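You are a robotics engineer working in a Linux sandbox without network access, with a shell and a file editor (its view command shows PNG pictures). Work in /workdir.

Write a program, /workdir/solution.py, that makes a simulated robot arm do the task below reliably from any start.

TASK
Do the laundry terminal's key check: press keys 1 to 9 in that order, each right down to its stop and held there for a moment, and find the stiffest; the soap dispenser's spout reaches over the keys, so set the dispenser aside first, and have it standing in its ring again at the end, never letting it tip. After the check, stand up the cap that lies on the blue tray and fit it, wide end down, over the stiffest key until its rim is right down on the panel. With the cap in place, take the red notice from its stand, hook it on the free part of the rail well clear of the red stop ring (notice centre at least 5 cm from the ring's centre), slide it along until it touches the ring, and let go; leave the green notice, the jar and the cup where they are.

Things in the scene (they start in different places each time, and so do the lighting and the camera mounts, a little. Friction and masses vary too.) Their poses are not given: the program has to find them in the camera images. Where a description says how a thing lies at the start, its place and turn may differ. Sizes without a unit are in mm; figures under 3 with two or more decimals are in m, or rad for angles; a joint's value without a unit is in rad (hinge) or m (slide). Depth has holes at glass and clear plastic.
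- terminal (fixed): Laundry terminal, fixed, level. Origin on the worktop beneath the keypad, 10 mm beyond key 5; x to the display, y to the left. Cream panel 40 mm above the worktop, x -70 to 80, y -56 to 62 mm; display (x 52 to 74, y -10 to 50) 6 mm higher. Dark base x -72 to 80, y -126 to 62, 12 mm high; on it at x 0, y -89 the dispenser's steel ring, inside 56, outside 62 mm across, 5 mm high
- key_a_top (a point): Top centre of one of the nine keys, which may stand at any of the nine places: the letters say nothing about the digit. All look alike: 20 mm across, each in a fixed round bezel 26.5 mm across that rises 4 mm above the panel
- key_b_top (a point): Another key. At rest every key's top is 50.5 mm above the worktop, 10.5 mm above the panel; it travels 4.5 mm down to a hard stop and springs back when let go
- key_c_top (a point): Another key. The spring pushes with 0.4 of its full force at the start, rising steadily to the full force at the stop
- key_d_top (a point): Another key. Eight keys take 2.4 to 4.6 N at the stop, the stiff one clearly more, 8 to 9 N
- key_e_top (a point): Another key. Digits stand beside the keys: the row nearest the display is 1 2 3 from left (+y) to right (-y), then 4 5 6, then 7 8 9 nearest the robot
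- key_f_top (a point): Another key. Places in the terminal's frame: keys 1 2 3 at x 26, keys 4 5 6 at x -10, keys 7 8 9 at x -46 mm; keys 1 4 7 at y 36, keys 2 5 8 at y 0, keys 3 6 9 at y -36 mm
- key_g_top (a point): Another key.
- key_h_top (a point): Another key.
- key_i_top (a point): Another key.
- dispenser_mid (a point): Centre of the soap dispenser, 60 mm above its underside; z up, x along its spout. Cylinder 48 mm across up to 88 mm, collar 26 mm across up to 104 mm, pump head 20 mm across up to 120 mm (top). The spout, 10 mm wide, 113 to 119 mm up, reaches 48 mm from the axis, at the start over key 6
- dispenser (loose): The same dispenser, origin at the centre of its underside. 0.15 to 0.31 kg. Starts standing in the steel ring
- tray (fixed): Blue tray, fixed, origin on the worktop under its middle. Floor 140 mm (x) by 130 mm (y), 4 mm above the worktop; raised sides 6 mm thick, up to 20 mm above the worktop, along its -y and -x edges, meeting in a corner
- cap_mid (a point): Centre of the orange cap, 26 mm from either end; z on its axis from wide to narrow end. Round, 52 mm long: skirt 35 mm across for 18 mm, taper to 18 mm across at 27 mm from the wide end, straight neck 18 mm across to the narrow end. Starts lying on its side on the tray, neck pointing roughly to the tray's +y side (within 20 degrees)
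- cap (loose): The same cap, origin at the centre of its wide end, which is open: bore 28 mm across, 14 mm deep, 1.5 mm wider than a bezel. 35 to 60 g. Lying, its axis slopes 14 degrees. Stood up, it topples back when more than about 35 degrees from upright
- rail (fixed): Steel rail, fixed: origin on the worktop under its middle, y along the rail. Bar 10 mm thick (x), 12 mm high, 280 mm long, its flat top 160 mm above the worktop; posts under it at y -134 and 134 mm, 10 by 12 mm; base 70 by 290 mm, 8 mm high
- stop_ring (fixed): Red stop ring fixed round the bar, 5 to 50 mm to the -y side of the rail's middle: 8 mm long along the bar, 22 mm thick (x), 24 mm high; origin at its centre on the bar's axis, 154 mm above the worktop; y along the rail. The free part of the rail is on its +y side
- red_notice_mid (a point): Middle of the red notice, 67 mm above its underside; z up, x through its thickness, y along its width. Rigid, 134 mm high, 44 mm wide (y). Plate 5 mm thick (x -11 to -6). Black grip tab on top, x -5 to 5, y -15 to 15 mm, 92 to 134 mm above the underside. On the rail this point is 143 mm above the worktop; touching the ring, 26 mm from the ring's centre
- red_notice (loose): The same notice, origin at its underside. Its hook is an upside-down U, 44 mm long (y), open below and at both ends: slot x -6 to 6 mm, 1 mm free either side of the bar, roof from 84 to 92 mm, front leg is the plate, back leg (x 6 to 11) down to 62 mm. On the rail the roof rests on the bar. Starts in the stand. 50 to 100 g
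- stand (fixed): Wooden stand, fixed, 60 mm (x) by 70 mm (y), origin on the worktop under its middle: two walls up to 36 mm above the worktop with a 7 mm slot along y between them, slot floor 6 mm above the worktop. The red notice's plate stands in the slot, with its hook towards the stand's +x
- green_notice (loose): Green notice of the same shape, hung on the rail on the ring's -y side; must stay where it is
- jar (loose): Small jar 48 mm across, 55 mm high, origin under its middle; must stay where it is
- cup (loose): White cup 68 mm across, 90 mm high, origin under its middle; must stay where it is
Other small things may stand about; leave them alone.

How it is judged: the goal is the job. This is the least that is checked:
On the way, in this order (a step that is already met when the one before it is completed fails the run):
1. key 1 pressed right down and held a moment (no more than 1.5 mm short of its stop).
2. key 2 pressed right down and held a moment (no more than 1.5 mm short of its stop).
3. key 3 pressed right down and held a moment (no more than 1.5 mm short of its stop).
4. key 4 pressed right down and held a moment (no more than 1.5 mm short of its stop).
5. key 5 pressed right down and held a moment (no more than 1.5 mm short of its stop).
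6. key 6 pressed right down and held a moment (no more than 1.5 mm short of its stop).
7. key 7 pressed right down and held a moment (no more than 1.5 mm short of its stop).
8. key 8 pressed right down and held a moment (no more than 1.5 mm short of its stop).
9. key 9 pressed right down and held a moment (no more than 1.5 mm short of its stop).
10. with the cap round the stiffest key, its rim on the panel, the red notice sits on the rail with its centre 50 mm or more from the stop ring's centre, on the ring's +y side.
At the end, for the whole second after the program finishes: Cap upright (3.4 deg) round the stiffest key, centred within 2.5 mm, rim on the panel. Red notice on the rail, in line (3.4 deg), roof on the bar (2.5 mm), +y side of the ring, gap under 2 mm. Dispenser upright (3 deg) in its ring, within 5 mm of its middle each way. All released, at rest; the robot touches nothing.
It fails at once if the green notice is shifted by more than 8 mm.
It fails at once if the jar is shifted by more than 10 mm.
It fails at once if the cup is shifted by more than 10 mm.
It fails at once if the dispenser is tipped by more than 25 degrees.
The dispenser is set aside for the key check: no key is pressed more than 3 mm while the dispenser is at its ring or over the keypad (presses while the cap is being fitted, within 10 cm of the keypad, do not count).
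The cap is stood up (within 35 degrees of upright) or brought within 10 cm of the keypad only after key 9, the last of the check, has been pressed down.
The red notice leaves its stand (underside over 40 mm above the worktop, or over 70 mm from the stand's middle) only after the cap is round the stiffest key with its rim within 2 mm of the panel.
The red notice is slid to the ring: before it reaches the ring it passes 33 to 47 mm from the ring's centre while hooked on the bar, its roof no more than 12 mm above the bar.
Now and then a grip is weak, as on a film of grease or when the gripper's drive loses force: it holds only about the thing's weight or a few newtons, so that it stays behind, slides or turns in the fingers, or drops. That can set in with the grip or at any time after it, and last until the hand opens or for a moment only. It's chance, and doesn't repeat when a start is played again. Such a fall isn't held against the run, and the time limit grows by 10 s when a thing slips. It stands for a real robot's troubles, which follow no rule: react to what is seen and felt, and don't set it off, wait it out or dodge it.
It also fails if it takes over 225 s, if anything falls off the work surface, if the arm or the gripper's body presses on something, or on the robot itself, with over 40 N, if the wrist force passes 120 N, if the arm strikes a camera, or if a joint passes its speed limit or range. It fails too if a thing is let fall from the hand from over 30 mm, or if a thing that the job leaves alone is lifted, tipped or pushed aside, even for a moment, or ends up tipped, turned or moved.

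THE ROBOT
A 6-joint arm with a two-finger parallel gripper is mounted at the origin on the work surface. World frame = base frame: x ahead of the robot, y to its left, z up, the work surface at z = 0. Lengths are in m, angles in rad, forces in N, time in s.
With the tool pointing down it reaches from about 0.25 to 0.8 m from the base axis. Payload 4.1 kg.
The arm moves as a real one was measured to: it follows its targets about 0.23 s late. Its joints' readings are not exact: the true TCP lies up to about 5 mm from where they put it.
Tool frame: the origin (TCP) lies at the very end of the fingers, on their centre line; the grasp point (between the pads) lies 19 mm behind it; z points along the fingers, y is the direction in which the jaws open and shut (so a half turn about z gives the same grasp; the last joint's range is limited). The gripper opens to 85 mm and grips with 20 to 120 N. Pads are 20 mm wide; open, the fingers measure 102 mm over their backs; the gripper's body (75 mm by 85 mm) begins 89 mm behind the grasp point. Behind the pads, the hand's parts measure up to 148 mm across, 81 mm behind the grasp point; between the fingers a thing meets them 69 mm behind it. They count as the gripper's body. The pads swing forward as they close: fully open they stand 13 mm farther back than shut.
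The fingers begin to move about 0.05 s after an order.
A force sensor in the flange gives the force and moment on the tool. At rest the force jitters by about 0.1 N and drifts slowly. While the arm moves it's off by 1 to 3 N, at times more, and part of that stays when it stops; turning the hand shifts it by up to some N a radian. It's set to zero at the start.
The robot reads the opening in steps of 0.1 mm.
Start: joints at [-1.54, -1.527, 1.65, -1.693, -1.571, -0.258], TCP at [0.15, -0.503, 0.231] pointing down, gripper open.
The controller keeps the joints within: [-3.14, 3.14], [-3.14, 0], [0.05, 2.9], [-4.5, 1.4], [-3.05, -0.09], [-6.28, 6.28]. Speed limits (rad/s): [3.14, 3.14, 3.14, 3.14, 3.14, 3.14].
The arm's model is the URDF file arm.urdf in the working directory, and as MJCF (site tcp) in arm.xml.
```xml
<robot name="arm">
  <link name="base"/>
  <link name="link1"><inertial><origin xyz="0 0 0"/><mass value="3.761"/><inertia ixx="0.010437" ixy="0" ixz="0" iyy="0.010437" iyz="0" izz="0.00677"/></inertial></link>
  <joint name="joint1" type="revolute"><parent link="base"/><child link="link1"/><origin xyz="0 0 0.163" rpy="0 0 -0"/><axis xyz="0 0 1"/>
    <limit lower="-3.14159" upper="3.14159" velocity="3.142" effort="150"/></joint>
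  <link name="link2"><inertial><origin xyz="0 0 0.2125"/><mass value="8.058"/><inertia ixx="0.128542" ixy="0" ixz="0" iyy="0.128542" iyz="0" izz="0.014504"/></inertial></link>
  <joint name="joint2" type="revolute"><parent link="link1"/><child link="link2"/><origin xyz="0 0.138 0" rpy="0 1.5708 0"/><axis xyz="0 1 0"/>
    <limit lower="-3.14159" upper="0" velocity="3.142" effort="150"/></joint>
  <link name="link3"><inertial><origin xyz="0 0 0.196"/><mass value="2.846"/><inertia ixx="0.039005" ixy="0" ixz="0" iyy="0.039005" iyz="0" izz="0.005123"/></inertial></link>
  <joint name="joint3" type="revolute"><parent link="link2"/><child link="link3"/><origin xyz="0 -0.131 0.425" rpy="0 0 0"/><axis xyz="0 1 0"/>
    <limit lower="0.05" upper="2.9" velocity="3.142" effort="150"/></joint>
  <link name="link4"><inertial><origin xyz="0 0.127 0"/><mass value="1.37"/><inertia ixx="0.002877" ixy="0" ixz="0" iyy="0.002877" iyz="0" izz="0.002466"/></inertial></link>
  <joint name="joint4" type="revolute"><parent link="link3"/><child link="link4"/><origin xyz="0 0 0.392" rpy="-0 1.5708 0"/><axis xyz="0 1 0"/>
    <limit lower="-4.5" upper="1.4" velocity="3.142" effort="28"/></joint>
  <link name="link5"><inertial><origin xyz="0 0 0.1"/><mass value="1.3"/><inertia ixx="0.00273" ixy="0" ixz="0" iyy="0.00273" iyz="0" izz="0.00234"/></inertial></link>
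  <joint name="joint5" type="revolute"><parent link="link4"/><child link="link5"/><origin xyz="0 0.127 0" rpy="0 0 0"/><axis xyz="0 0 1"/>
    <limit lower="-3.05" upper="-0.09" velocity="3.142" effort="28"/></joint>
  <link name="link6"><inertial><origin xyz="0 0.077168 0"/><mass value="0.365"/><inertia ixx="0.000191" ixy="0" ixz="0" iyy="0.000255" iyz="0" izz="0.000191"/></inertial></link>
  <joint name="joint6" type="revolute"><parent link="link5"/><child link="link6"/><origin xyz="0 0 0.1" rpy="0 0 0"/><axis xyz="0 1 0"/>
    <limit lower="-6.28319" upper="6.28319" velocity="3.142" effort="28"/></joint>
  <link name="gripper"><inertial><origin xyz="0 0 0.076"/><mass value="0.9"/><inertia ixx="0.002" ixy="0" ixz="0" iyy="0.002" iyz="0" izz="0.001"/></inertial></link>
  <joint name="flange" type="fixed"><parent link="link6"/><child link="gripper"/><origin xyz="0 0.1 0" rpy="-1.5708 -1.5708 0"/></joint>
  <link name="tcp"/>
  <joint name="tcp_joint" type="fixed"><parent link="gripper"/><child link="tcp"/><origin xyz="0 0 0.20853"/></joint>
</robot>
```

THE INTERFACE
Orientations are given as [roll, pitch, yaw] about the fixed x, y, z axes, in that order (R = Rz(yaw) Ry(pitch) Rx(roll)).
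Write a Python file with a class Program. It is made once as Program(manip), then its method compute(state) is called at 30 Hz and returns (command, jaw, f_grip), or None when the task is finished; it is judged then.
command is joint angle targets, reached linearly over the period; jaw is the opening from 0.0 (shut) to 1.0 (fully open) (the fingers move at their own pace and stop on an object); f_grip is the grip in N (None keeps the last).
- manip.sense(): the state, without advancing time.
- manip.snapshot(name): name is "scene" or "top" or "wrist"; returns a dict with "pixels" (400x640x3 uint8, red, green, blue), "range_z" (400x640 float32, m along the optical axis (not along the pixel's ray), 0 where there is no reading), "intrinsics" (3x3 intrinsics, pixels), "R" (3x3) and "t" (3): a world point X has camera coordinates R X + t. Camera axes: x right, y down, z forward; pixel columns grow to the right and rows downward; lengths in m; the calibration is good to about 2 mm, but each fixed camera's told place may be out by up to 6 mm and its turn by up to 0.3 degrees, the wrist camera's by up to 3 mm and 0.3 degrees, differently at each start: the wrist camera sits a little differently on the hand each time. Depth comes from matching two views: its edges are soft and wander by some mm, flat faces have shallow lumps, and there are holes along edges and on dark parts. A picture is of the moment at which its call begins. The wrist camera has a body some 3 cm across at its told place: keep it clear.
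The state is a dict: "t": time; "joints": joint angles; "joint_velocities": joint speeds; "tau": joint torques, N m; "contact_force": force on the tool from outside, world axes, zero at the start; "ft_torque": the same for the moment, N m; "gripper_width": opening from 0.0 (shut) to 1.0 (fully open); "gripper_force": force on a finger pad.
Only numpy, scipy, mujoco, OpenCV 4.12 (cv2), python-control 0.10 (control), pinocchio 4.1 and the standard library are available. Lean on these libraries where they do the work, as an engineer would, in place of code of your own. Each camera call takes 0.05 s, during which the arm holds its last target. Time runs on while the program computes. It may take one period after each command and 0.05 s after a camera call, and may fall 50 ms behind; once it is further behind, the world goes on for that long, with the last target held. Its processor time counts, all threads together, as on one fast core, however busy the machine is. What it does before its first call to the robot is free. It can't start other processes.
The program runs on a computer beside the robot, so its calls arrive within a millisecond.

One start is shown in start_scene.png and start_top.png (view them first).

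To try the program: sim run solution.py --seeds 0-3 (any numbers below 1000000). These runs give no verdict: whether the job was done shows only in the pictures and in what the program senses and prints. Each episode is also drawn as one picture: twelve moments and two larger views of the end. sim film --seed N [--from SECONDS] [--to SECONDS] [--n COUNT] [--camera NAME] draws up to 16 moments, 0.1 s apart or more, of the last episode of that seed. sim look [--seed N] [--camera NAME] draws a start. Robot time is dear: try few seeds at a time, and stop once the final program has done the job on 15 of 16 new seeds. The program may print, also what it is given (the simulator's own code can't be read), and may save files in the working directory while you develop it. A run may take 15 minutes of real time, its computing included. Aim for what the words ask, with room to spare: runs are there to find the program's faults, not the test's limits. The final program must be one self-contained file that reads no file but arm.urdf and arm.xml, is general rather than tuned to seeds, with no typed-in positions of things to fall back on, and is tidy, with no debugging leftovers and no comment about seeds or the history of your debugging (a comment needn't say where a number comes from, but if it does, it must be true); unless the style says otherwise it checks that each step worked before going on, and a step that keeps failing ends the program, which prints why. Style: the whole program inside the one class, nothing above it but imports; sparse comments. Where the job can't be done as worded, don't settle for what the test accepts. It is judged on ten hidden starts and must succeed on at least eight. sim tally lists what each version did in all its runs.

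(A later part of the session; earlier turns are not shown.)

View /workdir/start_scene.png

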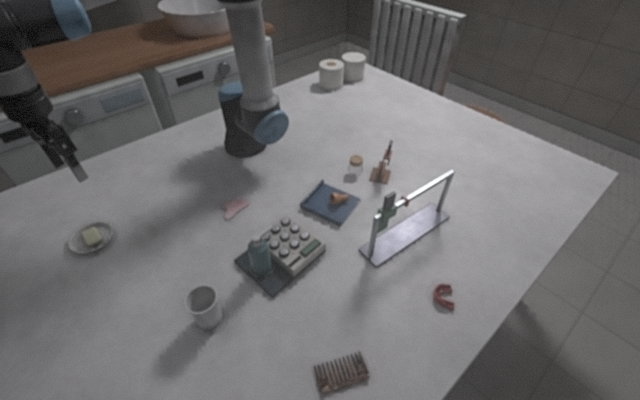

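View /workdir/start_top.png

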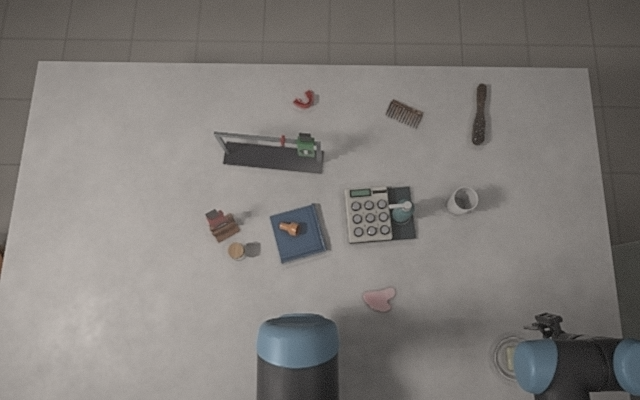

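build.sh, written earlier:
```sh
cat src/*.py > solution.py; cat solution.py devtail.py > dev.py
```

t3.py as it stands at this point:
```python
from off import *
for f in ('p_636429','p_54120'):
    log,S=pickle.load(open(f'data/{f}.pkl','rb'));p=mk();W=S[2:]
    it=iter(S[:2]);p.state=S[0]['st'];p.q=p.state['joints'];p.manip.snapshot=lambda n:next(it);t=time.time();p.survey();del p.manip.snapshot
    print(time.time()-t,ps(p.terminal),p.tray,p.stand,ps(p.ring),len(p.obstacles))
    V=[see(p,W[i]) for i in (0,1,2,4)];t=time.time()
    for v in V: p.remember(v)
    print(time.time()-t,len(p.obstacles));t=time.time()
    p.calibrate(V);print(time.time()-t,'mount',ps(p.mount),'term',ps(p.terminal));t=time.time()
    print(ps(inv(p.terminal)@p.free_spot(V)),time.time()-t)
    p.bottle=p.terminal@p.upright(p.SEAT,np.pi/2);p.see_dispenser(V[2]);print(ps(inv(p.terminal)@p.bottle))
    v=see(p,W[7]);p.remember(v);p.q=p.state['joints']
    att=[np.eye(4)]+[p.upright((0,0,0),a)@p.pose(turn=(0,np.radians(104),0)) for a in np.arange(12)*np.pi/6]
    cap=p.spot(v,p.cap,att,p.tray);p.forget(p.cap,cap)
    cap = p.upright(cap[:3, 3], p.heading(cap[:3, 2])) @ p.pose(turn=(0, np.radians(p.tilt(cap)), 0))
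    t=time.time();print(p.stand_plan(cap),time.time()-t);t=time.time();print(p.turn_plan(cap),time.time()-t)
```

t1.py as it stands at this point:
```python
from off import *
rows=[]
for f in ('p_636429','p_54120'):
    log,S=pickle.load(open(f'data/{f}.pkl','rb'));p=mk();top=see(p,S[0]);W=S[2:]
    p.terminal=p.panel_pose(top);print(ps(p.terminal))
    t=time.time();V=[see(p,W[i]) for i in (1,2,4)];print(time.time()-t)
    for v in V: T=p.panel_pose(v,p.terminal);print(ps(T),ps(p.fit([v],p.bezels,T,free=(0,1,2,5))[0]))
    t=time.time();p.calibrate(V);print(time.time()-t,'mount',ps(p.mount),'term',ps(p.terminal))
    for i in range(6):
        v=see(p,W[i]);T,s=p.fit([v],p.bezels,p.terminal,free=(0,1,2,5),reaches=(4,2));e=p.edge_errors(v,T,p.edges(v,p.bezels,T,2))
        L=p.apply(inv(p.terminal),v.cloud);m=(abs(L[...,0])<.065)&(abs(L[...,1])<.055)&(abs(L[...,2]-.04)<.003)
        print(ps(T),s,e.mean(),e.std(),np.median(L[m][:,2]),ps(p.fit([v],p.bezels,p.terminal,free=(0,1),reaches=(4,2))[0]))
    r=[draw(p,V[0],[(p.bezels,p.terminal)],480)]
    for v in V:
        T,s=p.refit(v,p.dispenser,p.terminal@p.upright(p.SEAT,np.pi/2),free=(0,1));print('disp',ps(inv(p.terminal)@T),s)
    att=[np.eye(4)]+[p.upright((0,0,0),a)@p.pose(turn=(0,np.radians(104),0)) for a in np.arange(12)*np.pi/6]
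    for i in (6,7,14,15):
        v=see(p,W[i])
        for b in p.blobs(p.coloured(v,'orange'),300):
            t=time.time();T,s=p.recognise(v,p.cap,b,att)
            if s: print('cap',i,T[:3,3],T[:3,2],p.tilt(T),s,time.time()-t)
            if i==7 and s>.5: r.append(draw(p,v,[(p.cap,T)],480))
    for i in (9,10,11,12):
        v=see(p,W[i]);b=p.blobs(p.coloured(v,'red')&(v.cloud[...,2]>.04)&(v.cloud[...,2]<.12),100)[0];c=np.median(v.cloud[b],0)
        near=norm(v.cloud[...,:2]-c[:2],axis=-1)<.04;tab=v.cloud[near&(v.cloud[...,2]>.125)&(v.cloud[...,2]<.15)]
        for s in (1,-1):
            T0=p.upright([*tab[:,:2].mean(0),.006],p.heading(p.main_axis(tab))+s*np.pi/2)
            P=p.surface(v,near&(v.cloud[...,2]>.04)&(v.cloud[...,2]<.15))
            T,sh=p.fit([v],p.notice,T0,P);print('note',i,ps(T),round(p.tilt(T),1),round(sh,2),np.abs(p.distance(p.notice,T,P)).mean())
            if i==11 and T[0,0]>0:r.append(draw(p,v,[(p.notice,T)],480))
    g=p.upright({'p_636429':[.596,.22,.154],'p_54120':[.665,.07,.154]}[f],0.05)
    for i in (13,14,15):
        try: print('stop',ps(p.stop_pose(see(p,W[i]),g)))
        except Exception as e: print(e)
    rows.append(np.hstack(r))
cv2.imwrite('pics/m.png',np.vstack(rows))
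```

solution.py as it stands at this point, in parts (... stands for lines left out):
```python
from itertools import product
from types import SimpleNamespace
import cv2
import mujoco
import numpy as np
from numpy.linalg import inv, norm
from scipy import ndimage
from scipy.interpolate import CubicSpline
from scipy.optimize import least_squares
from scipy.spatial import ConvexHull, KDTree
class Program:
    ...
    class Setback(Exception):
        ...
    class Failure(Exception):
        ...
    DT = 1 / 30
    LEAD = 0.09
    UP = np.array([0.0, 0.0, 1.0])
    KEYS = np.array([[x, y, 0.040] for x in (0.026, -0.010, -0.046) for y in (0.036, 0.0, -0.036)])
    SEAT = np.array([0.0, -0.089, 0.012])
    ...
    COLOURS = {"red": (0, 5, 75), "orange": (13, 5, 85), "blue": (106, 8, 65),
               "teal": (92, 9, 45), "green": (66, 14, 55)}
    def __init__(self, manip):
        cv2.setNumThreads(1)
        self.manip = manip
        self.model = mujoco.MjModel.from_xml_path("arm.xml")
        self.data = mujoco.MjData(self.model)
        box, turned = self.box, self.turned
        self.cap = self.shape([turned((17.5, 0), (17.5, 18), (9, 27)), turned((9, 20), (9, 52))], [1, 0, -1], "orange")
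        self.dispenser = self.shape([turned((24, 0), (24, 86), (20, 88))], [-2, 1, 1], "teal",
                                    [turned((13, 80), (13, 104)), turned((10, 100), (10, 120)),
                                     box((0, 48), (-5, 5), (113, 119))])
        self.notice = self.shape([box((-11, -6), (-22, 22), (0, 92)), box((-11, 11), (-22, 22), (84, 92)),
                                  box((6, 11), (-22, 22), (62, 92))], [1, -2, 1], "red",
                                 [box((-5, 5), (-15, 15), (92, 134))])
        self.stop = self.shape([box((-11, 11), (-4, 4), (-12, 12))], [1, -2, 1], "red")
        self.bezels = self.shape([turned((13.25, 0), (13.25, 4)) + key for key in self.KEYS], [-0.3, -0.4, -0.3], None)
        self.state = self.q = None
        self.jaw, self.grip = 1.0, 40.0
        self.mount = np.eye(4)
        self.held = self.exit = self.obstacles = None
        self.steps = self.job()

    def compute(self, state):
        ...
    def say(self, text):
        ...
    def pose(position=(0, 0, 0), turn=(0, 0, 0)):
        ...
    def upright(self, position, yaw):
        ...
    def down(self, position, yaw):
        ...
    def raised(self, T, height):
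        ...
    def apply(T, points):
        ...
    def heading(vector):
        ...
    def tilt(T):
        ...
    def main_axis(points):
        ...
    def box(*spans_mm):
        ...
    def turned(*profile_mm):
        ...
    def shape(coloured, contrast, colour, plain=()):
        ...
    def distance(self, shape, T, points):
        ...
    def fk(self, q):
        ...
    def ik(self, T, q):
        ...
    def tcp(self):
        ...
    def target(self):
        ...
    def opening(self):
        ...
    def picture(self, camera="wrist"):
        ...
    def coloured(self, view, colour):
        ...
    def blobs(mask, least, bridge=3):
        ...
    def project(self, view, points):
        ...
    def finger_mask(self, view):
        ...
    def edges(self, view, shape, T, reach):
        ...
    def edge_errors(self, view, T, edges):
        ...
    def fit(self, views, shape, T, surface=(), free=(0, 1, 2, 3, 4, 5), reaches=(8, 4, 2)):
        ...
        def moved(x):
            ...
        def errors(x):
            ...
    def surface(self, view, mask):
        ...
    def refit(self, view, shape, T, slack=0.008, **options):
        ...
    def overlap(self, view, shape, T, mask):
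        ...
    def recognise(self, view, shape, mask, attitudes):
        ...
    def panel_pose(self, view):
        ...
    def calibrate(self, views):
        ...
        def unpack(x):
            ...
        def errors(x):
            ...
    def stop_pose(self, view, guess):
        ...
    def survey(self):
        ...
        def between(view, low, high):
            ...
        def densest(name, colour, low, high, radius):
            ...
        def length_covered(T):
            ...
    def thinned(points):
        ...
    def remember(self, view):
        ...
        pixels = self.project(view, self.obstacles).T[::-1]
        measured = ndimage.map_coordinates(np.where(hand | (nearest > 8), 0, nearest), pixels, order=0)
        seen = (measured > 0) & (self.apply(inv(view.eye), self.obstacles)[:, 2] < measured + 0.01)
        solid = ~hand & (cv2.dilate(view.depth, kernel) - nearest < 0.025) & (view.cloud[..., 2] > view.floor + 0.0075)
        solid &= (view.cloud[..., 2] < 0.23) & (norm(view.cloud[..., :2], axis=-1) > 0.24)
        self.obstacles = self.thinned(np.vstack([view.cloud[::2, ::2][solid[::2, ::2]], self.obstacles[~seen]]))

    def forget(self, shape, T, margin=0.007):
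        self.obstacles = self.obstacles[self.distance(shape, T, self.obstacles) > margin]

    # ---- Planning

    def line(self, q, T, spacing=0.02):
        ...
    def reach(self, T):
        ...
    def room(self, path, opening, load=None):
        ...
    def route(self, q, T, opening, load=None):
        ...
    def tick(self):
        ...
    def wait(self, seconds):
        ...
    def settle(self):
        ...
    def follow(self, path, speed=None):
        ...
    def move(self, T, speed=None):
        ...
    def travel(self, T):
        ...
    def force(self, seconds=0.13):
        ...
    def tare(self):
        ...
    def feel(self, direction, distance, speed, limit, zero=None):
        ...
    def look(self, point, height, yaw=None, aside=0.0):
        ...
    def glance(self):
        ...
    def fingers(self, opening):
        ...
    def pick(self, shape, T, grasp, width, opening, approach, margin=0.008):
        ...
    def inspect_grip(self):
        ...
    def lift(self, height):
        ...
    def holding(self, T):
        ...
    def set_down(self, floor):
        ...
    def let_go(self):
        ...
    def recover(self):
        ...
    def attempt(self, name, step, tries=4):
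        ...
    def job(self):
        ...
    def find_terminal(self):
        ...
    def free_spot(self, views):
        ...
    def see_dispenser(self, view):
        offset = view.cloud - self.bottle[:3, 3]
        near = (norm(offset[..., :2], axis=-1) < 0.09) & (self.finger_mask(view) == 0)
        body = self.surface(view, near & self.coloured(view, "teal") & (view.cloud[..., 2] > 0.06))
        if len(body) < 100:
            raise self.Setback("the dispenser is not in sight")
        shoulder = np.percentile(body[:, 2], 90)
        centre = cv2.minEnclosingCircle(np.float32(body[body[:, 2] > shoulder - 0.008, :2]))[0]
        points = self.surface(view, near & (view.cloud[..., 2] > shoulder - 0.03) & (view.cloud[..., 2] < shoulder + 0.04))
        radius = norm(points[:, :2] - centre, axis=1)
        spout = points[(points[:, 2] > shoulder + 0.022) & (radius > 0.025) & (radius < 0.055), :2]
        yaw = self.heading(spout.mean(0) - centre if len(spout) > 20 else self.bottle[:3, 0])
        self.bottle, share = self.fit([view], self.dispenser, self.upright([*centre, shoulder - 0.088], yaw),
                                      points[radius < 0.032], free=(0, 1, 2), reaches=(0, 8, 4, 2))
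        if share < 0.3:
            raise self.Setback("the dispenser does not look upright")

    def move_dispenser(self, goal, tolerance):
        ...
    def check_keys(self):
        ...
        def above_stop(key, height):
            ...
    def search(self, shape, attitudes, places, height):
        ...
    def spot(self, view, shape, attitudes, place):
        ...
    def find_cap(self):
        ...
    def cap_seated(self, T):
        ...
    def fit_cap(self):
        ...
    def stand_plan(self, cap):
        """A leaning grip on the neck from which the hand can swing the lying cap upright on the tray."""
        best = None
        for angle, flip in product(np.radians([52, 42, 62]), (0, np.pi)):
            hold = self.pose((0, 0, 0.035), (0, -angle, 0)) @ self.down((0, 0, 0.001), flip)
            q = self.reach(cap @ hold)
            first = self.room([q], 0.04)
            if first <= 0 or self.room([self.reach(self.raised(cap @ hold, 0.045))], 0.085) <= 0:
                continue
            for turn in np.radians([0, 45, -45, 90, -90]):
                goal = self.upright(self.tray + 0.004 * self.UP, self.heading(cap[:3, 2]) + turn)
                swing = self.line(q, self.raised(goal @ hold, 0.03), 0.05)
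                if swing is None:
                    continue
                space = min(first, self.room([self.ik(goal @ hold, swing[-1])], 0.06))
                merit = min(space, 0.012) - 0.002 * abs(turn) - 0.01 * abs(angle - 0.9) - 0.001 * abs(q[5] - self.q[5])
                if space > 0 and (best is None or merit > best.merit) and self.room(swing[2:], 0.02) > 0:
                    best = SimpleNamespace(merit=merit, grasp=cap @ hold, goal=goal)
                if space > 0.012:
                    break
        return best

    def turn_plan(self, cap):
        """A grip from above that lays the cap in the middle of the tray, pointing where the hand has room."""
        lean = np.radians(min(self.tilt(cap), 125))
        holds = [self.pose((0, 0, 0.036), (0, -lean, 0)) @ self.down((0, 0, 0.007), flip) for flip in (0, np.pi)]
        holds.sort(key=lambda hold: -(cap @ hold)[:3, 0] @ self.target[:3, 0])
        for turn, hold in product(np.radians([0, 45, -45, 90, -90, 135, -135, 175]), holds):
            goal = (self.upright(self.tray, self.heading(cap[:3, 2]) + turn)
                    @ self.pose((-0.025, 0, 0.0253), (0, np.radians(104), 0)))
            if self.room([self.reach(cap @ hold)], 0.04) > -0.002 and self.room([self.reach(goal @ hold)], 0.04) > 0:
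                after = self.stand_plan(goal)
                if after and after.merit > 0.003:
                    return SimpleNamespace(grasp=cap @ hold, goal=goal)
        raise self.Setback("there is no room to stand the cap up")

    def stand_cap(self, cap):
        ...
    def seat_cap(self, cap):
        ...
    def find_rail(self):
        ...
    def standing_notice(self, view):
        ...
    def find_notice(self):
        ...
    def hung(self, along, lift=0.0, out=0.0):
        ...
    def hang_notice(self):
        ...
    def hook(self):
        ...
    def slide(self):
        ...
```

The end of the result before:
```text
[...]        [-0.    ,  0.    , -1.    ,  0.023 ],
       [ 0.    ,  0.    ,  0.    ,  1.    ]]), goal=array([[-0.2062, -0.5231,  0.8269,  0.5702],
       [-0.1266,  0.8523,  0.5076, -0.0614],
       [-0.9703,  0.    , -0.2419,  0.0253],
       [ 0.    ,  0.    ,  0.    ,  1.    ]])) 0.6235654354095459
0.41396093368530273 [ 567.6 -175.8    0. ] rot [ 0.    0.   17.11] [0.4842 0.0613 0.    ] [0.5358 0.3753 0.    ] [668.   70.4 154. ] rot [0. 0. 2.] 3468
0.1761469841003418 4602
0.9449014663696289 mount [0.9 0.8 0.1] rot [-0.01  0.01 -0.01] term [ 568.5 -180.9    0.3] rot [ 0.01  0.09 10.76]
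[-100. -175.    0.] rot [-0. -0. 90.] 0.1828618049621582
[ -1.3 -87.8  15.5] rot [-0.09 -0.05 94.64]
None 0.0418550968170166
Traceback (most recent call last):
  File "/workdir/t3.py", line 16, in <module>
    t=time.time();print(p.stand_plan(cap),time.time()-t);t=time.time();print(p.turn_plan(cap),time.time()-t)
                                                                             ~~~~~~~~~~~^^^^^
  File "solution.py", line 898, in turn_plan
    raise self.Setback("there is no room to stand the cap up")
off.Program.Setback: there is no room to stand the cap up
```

```bash
cd /workdir; cat > t4.py <<'E'
exec(open('t3.py').read().split("    t=time.time();print(p.stand_plan")[0].replace("'p_636429',","").replace("'p_54120'","'p_54120',"))
P=np.vstack([p.apply(inv(p.terminal),v.cloud).reshape(-1,3) for v in V[1:]]);teal=np.concatenate([p.coloured(v,'teal').ravel() for v in V[1:]]);b=inv(p.terminal)@p.bottle
r=norm(P[:,:2]-b[:2,3],axis=1)
for k in range(0,28,2):
    m=(r>k/1000)&(r<(k+2)/1000)&(P[:,2]>.07)&(P[:,1]<-.085);print(k,np.percentile(P[m,2],[25,50,75])-.012,teal[m].mean())
for hd in range(0,360,45):
  c=p.upright(p.tray,np.radians(hd))@p.pose((-0.025, 0, 0.0253), (0, np.radians(104), 0));o=[];o2=[]
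  for flip in (0,np.pi):
    for a in np.radians([42,52,62]):
      hold = p.pose((0, 0, 0.035), (0, -a, 0)) @ p.down((0, 0, 0.001), flip)
      o.append(p.room([p.reach(c@hold)],.04));o2.append(p.room([p.reach(p.upright(p.tray+.004*p.UP,np.radians(hd))@hold)],.06))
  print(hd,np.array(o),np.array(o2))
im=np.zeros((900,1200,3),'u1');O=p.obstacles[np.argsort(p.obstacles[:,2])]
col=cv2.applyColorMap(np.uint8(np.clip(O[:,2]/.2,0,1)*255),cv2.COLORMAP_TURBO).reshape(-1,3)
for o,c in zip(O,col): cv2.circle(im,(int(600-o[1]*1000),int(950-o[0]*1000)),2,c.tolist(),-1)
cv2.imwrite('pics/m.png',im)
E
OMP_NUM_THREADS=1 python t4.py
```

View /workdir/pics/m.png

```text
0.42112207412719727 [ 567.6 -175.8    0. ] rot [ 0.    0.   17.11] [0.4842 0.0613 0.    ] [0.5358 0.3753 0.    ] [668.   70.4 154. ] rot [0. 0. 2.] 3468
0.14313435554504395 4602
0.8616783618927002 mount [0.9 0.8 0.1] rot [-0.01  0.01 -0.01] term [ 568.5 -180.9    0.3] rot [ 0.01  0.09 10.76]
[-100. -175.    0.] rot [-0. -0. 90.] 0.16159987449645996
[ -1.3 -87.8  15.5] rot [-0.09 -0.05 94.64]
0 [0.119  0.1195 0.1201] 0.0
2 [0.119  0.1195 0.1199] 0.0
4 [0.1191 0.1195 0.1199] 0.0
6 [0.1187 0.1193 0.1198] 0.0
8 [0.1084 0.1157 0.1179] 0.0
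10 [0.1033 0.1045 0.109 ] 0.0
12 [0.0966 0.0992 0.1017] 0.11778846153846154
14 [0.0935 0.0943 0.0959] 0.8188405797101449
16 [0.0918 0.0924 0.0931] 0.8895833333333333
18 [0.0901 0.0908 0.0915] 0.9025974025974026
20 [0.0872 0.0886 0.0896] 0.88
22 [0.0773 0.0823 0.0855] 0.6754385964912281
24 [0.0669 0.0733 0.0793] 0.5579710144927537
26 [0.0641 0.0734 0.0775] 0.4
0 [-0.0627 -0.0671 -0.0408 -0.0627 -0.0671 -0.0408] [ 0.0128 -1.     -1.      0.0128 -1.     -1.    ]
45 [-0.0736 -0.0482 -0.0201 -0.0736 -0.0482 -0.01  ] [0.0115 0.0115 0.009  0.0115 0.0115 0.0066]
90 [-0.0156 -0.0036 -0.003  -0.0565 -0.0405 -0.0233] [ 0.0117  0.0108  0.0099  0.0117 -0.006  -0.0306]
135 [-0.0342 -0.0252  0.0015 -0.0083 -0.0022  0.0015] [ 0.0032 -0.0125 -0.0205  0.0032 -0.0125 -0.0209]
180 [-1.     -1.      0.0027 -1.     -1.      0.0027] [-0.0264 -0.0545 -0.0737 -0.0398 -0.0545 -0.0737]
225 [-0.0156 -0.0024  0.002  -0.0082 -0.0024  0.002 ] [-0.0091 -0.025  -0.0647 -0.0143 -0.025  -0.0647]
270 [-0.0385 -0.0245  0.0001 -0.0084 -0.002   0.0034] [-0.0223 -0.0396 -0.0559  0.0097  0.0097  0.0055]
315 [-0.0342 -0.0204 -0.0045 -0.0216 -0.0204 -0.0045] [ 0.012   0.0131  0.0095  0.012  -0.0058 -0.0307]
```

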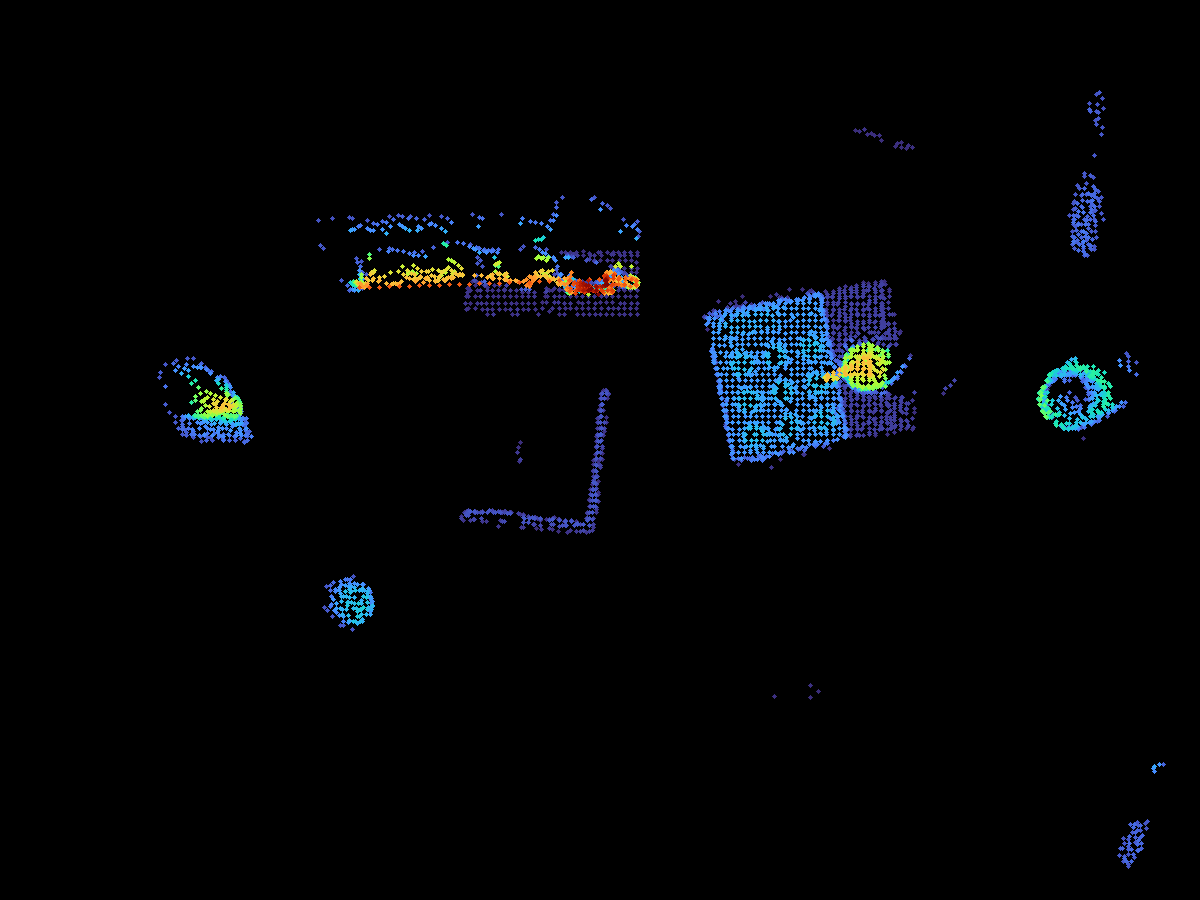

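```bash
cd /workdir; cat > ed.py <<'E'
import glob
def rep(a,b):
    n=0
    for f in sorted(glob.glob('/workdir/src/*.py')):
        s=open(f).read()
        if a in s: n+=s.count(a);open(f,'w').write(s.replace(a,b))
    if n!=1: print('!!',n,a[:70])
def func(name,new):
    import re
    for f in sorted(glob.glob('/workdir/src/*.py')):
        s=open(f).read();i=s.find('    def %s('%name)
        if i>=0:
            m=re.search(r'\n    (def |@|# ----)',s[i+5:]);j=i+5+m.start()+1 if m else len(s)
            open(f,'w').write(s[:i]+(new.strip('\n')+'\n\n' if new else '')+s[j:]);return
    print('!! no',name)
E
python - <<'E'
from ed import *
rep("turned((24, 0), (24, 86), (20, 88))","turned((24, 0), (24, 86), (13, 96))")
rep("shoulder - 0.088]","shoulder - 0.093]")
rep("shoulder + 0.022","shoulder + 0.017")
rep("shoulder - 0.008, :2","shoulder - 0.010, :2")
rep("margin=0.007","margin=0.012")
rep("np.radians([52, 42, 62])","np.radians([60, 50, 70])")
rep("np.radians([0, 45, -45, 90, -90]):","np.radians([0, 45, -45, 90, -90, 135, -135]):")
rep("abs(angle - 0.9)","abs(angle - 1)")
rep("merit=merit, grasp","merit=merit, space=space, grasp")
rep("after.merit > 0.003","after.space > 0.004")
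rep("""                if space > 0.012:
                    break
""","""                if space > 0.008:
                    break
""")
rep("min(space, 0.012)","min(space, 0.008)")
E
sh build.sh; OMP_NUM_THREADS=1 python t3.py | tail -9; time sim run dev.py --seeds 0
```

```text
[ -1.5 -88.   11.7] rot [-0.09 -0.05 94.84]
None 0.03639841079711914
namespace(grasp=array([[ 0.9204,  0.3911, -0.    ,  0.5242],
       [ 0.3911, -0.9204, -0.    ,  0.0695],
       [ 0.    ,  0.    , -1.    ,  0.0234],
       [ 0.    ,  0.    ,  0.    ,  1.    ]]), goal=array([[-0.0905, -0.9273,  0.3631,  0.4749],
       [-0.2243,  0.3743,  0.8998,  0.0381],
       [-0.9703,  0.    , -0.2419,  0.0253],
       [ 0.    ,  0.    ,  0.    ,  1.    ]])) 0.35980844497680664
seed 0: ran (55.51 s, 1.57 s of it while the program computed)
  peaks (forces smoothed over 0.04 s; joint_speed as a share of its limit): {'wrist_N': 18.21, 'joint_speed': 0.66}
  printed:
    [  7.2 s] #5 mount [ 1.1 -2.5  0.3] r[-0.4  0.1  0. ] term [ 482.1 -189.4    0.9] r[  0.1   0.  -12.8]
    [  8.3 s] #6 bottle [ -0.1 -87.6  10.7] r[-0.2  0.1 86.8]
    [ 11.4 s] #7 grip d [-0.5  0.7  0.6] r[0. 0. 0.] w 44.8 f 61
    [ 14.4 s] #8 grip d [-0.3 -0.3  0.5] r[0. 0. 0.] w 44.8 f 61
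    [ 16.6 s] #8 feel True 2.0 of 6.0
    [ 18.0 s] #9 bottle [  40.8 -219.7   -0.6] r[-0.2  0.1 88.8]
    [ 50.1 s] #9 key forces [2.5 2.2 2.8 6.7 2.6 2.2 3.2 3.7 2. ] N, the stiffest is key 4
    [ 51.6 s] #10 recog [604.3   2.1  22.4] tilt 103.9 hd -13 score 0.83
    [ 51.6 s] #10 fitting the cap: there is no clear way
    [ 52.5 s] #11 recog [603.6   2.5  22.4] tilt 104.0 hd -13 score 0.85
    [ 52.5 s] #11 fitting the cap: there is no clear way
    [ 52.9 s] #12 recog [603.6   2.5  22.4] tilt 104.2 hd -13 score 0.84
    [ 52.9 s] #12 fitting the cap: there is no clear way
    [ 53.2 s] #13 recog [603.5   2.3  22.5] tilt 103.6 hd -13 score 0.85
    [ 53.2 s] #13 fitting the cap: there is no clear way
    [ 53.6 s] #14 recog [603.6   2.5  22.4] tilt 103.8 hd -13 score 0.84
    [ 53.6 s] #14 fitting the cap: there is no clear way
    [ 54.0 s] #15 recog [603.7   2.2  22.6] tilt 104.4 hd -13 score 0.85
    [ 54.0 s] #15 fitting the cap: there is no clear way
    [ 54.0 s] #15 stopped: fitting the cap failed 6 times
    data/r_636429.pkl 16 snaps; compute 2.2
seed 0 drawn, picture: /workdir/pics/film_4_0.png
1 run

real	4m21.167s
user	0m0.088s
sys	0m0.032s
```

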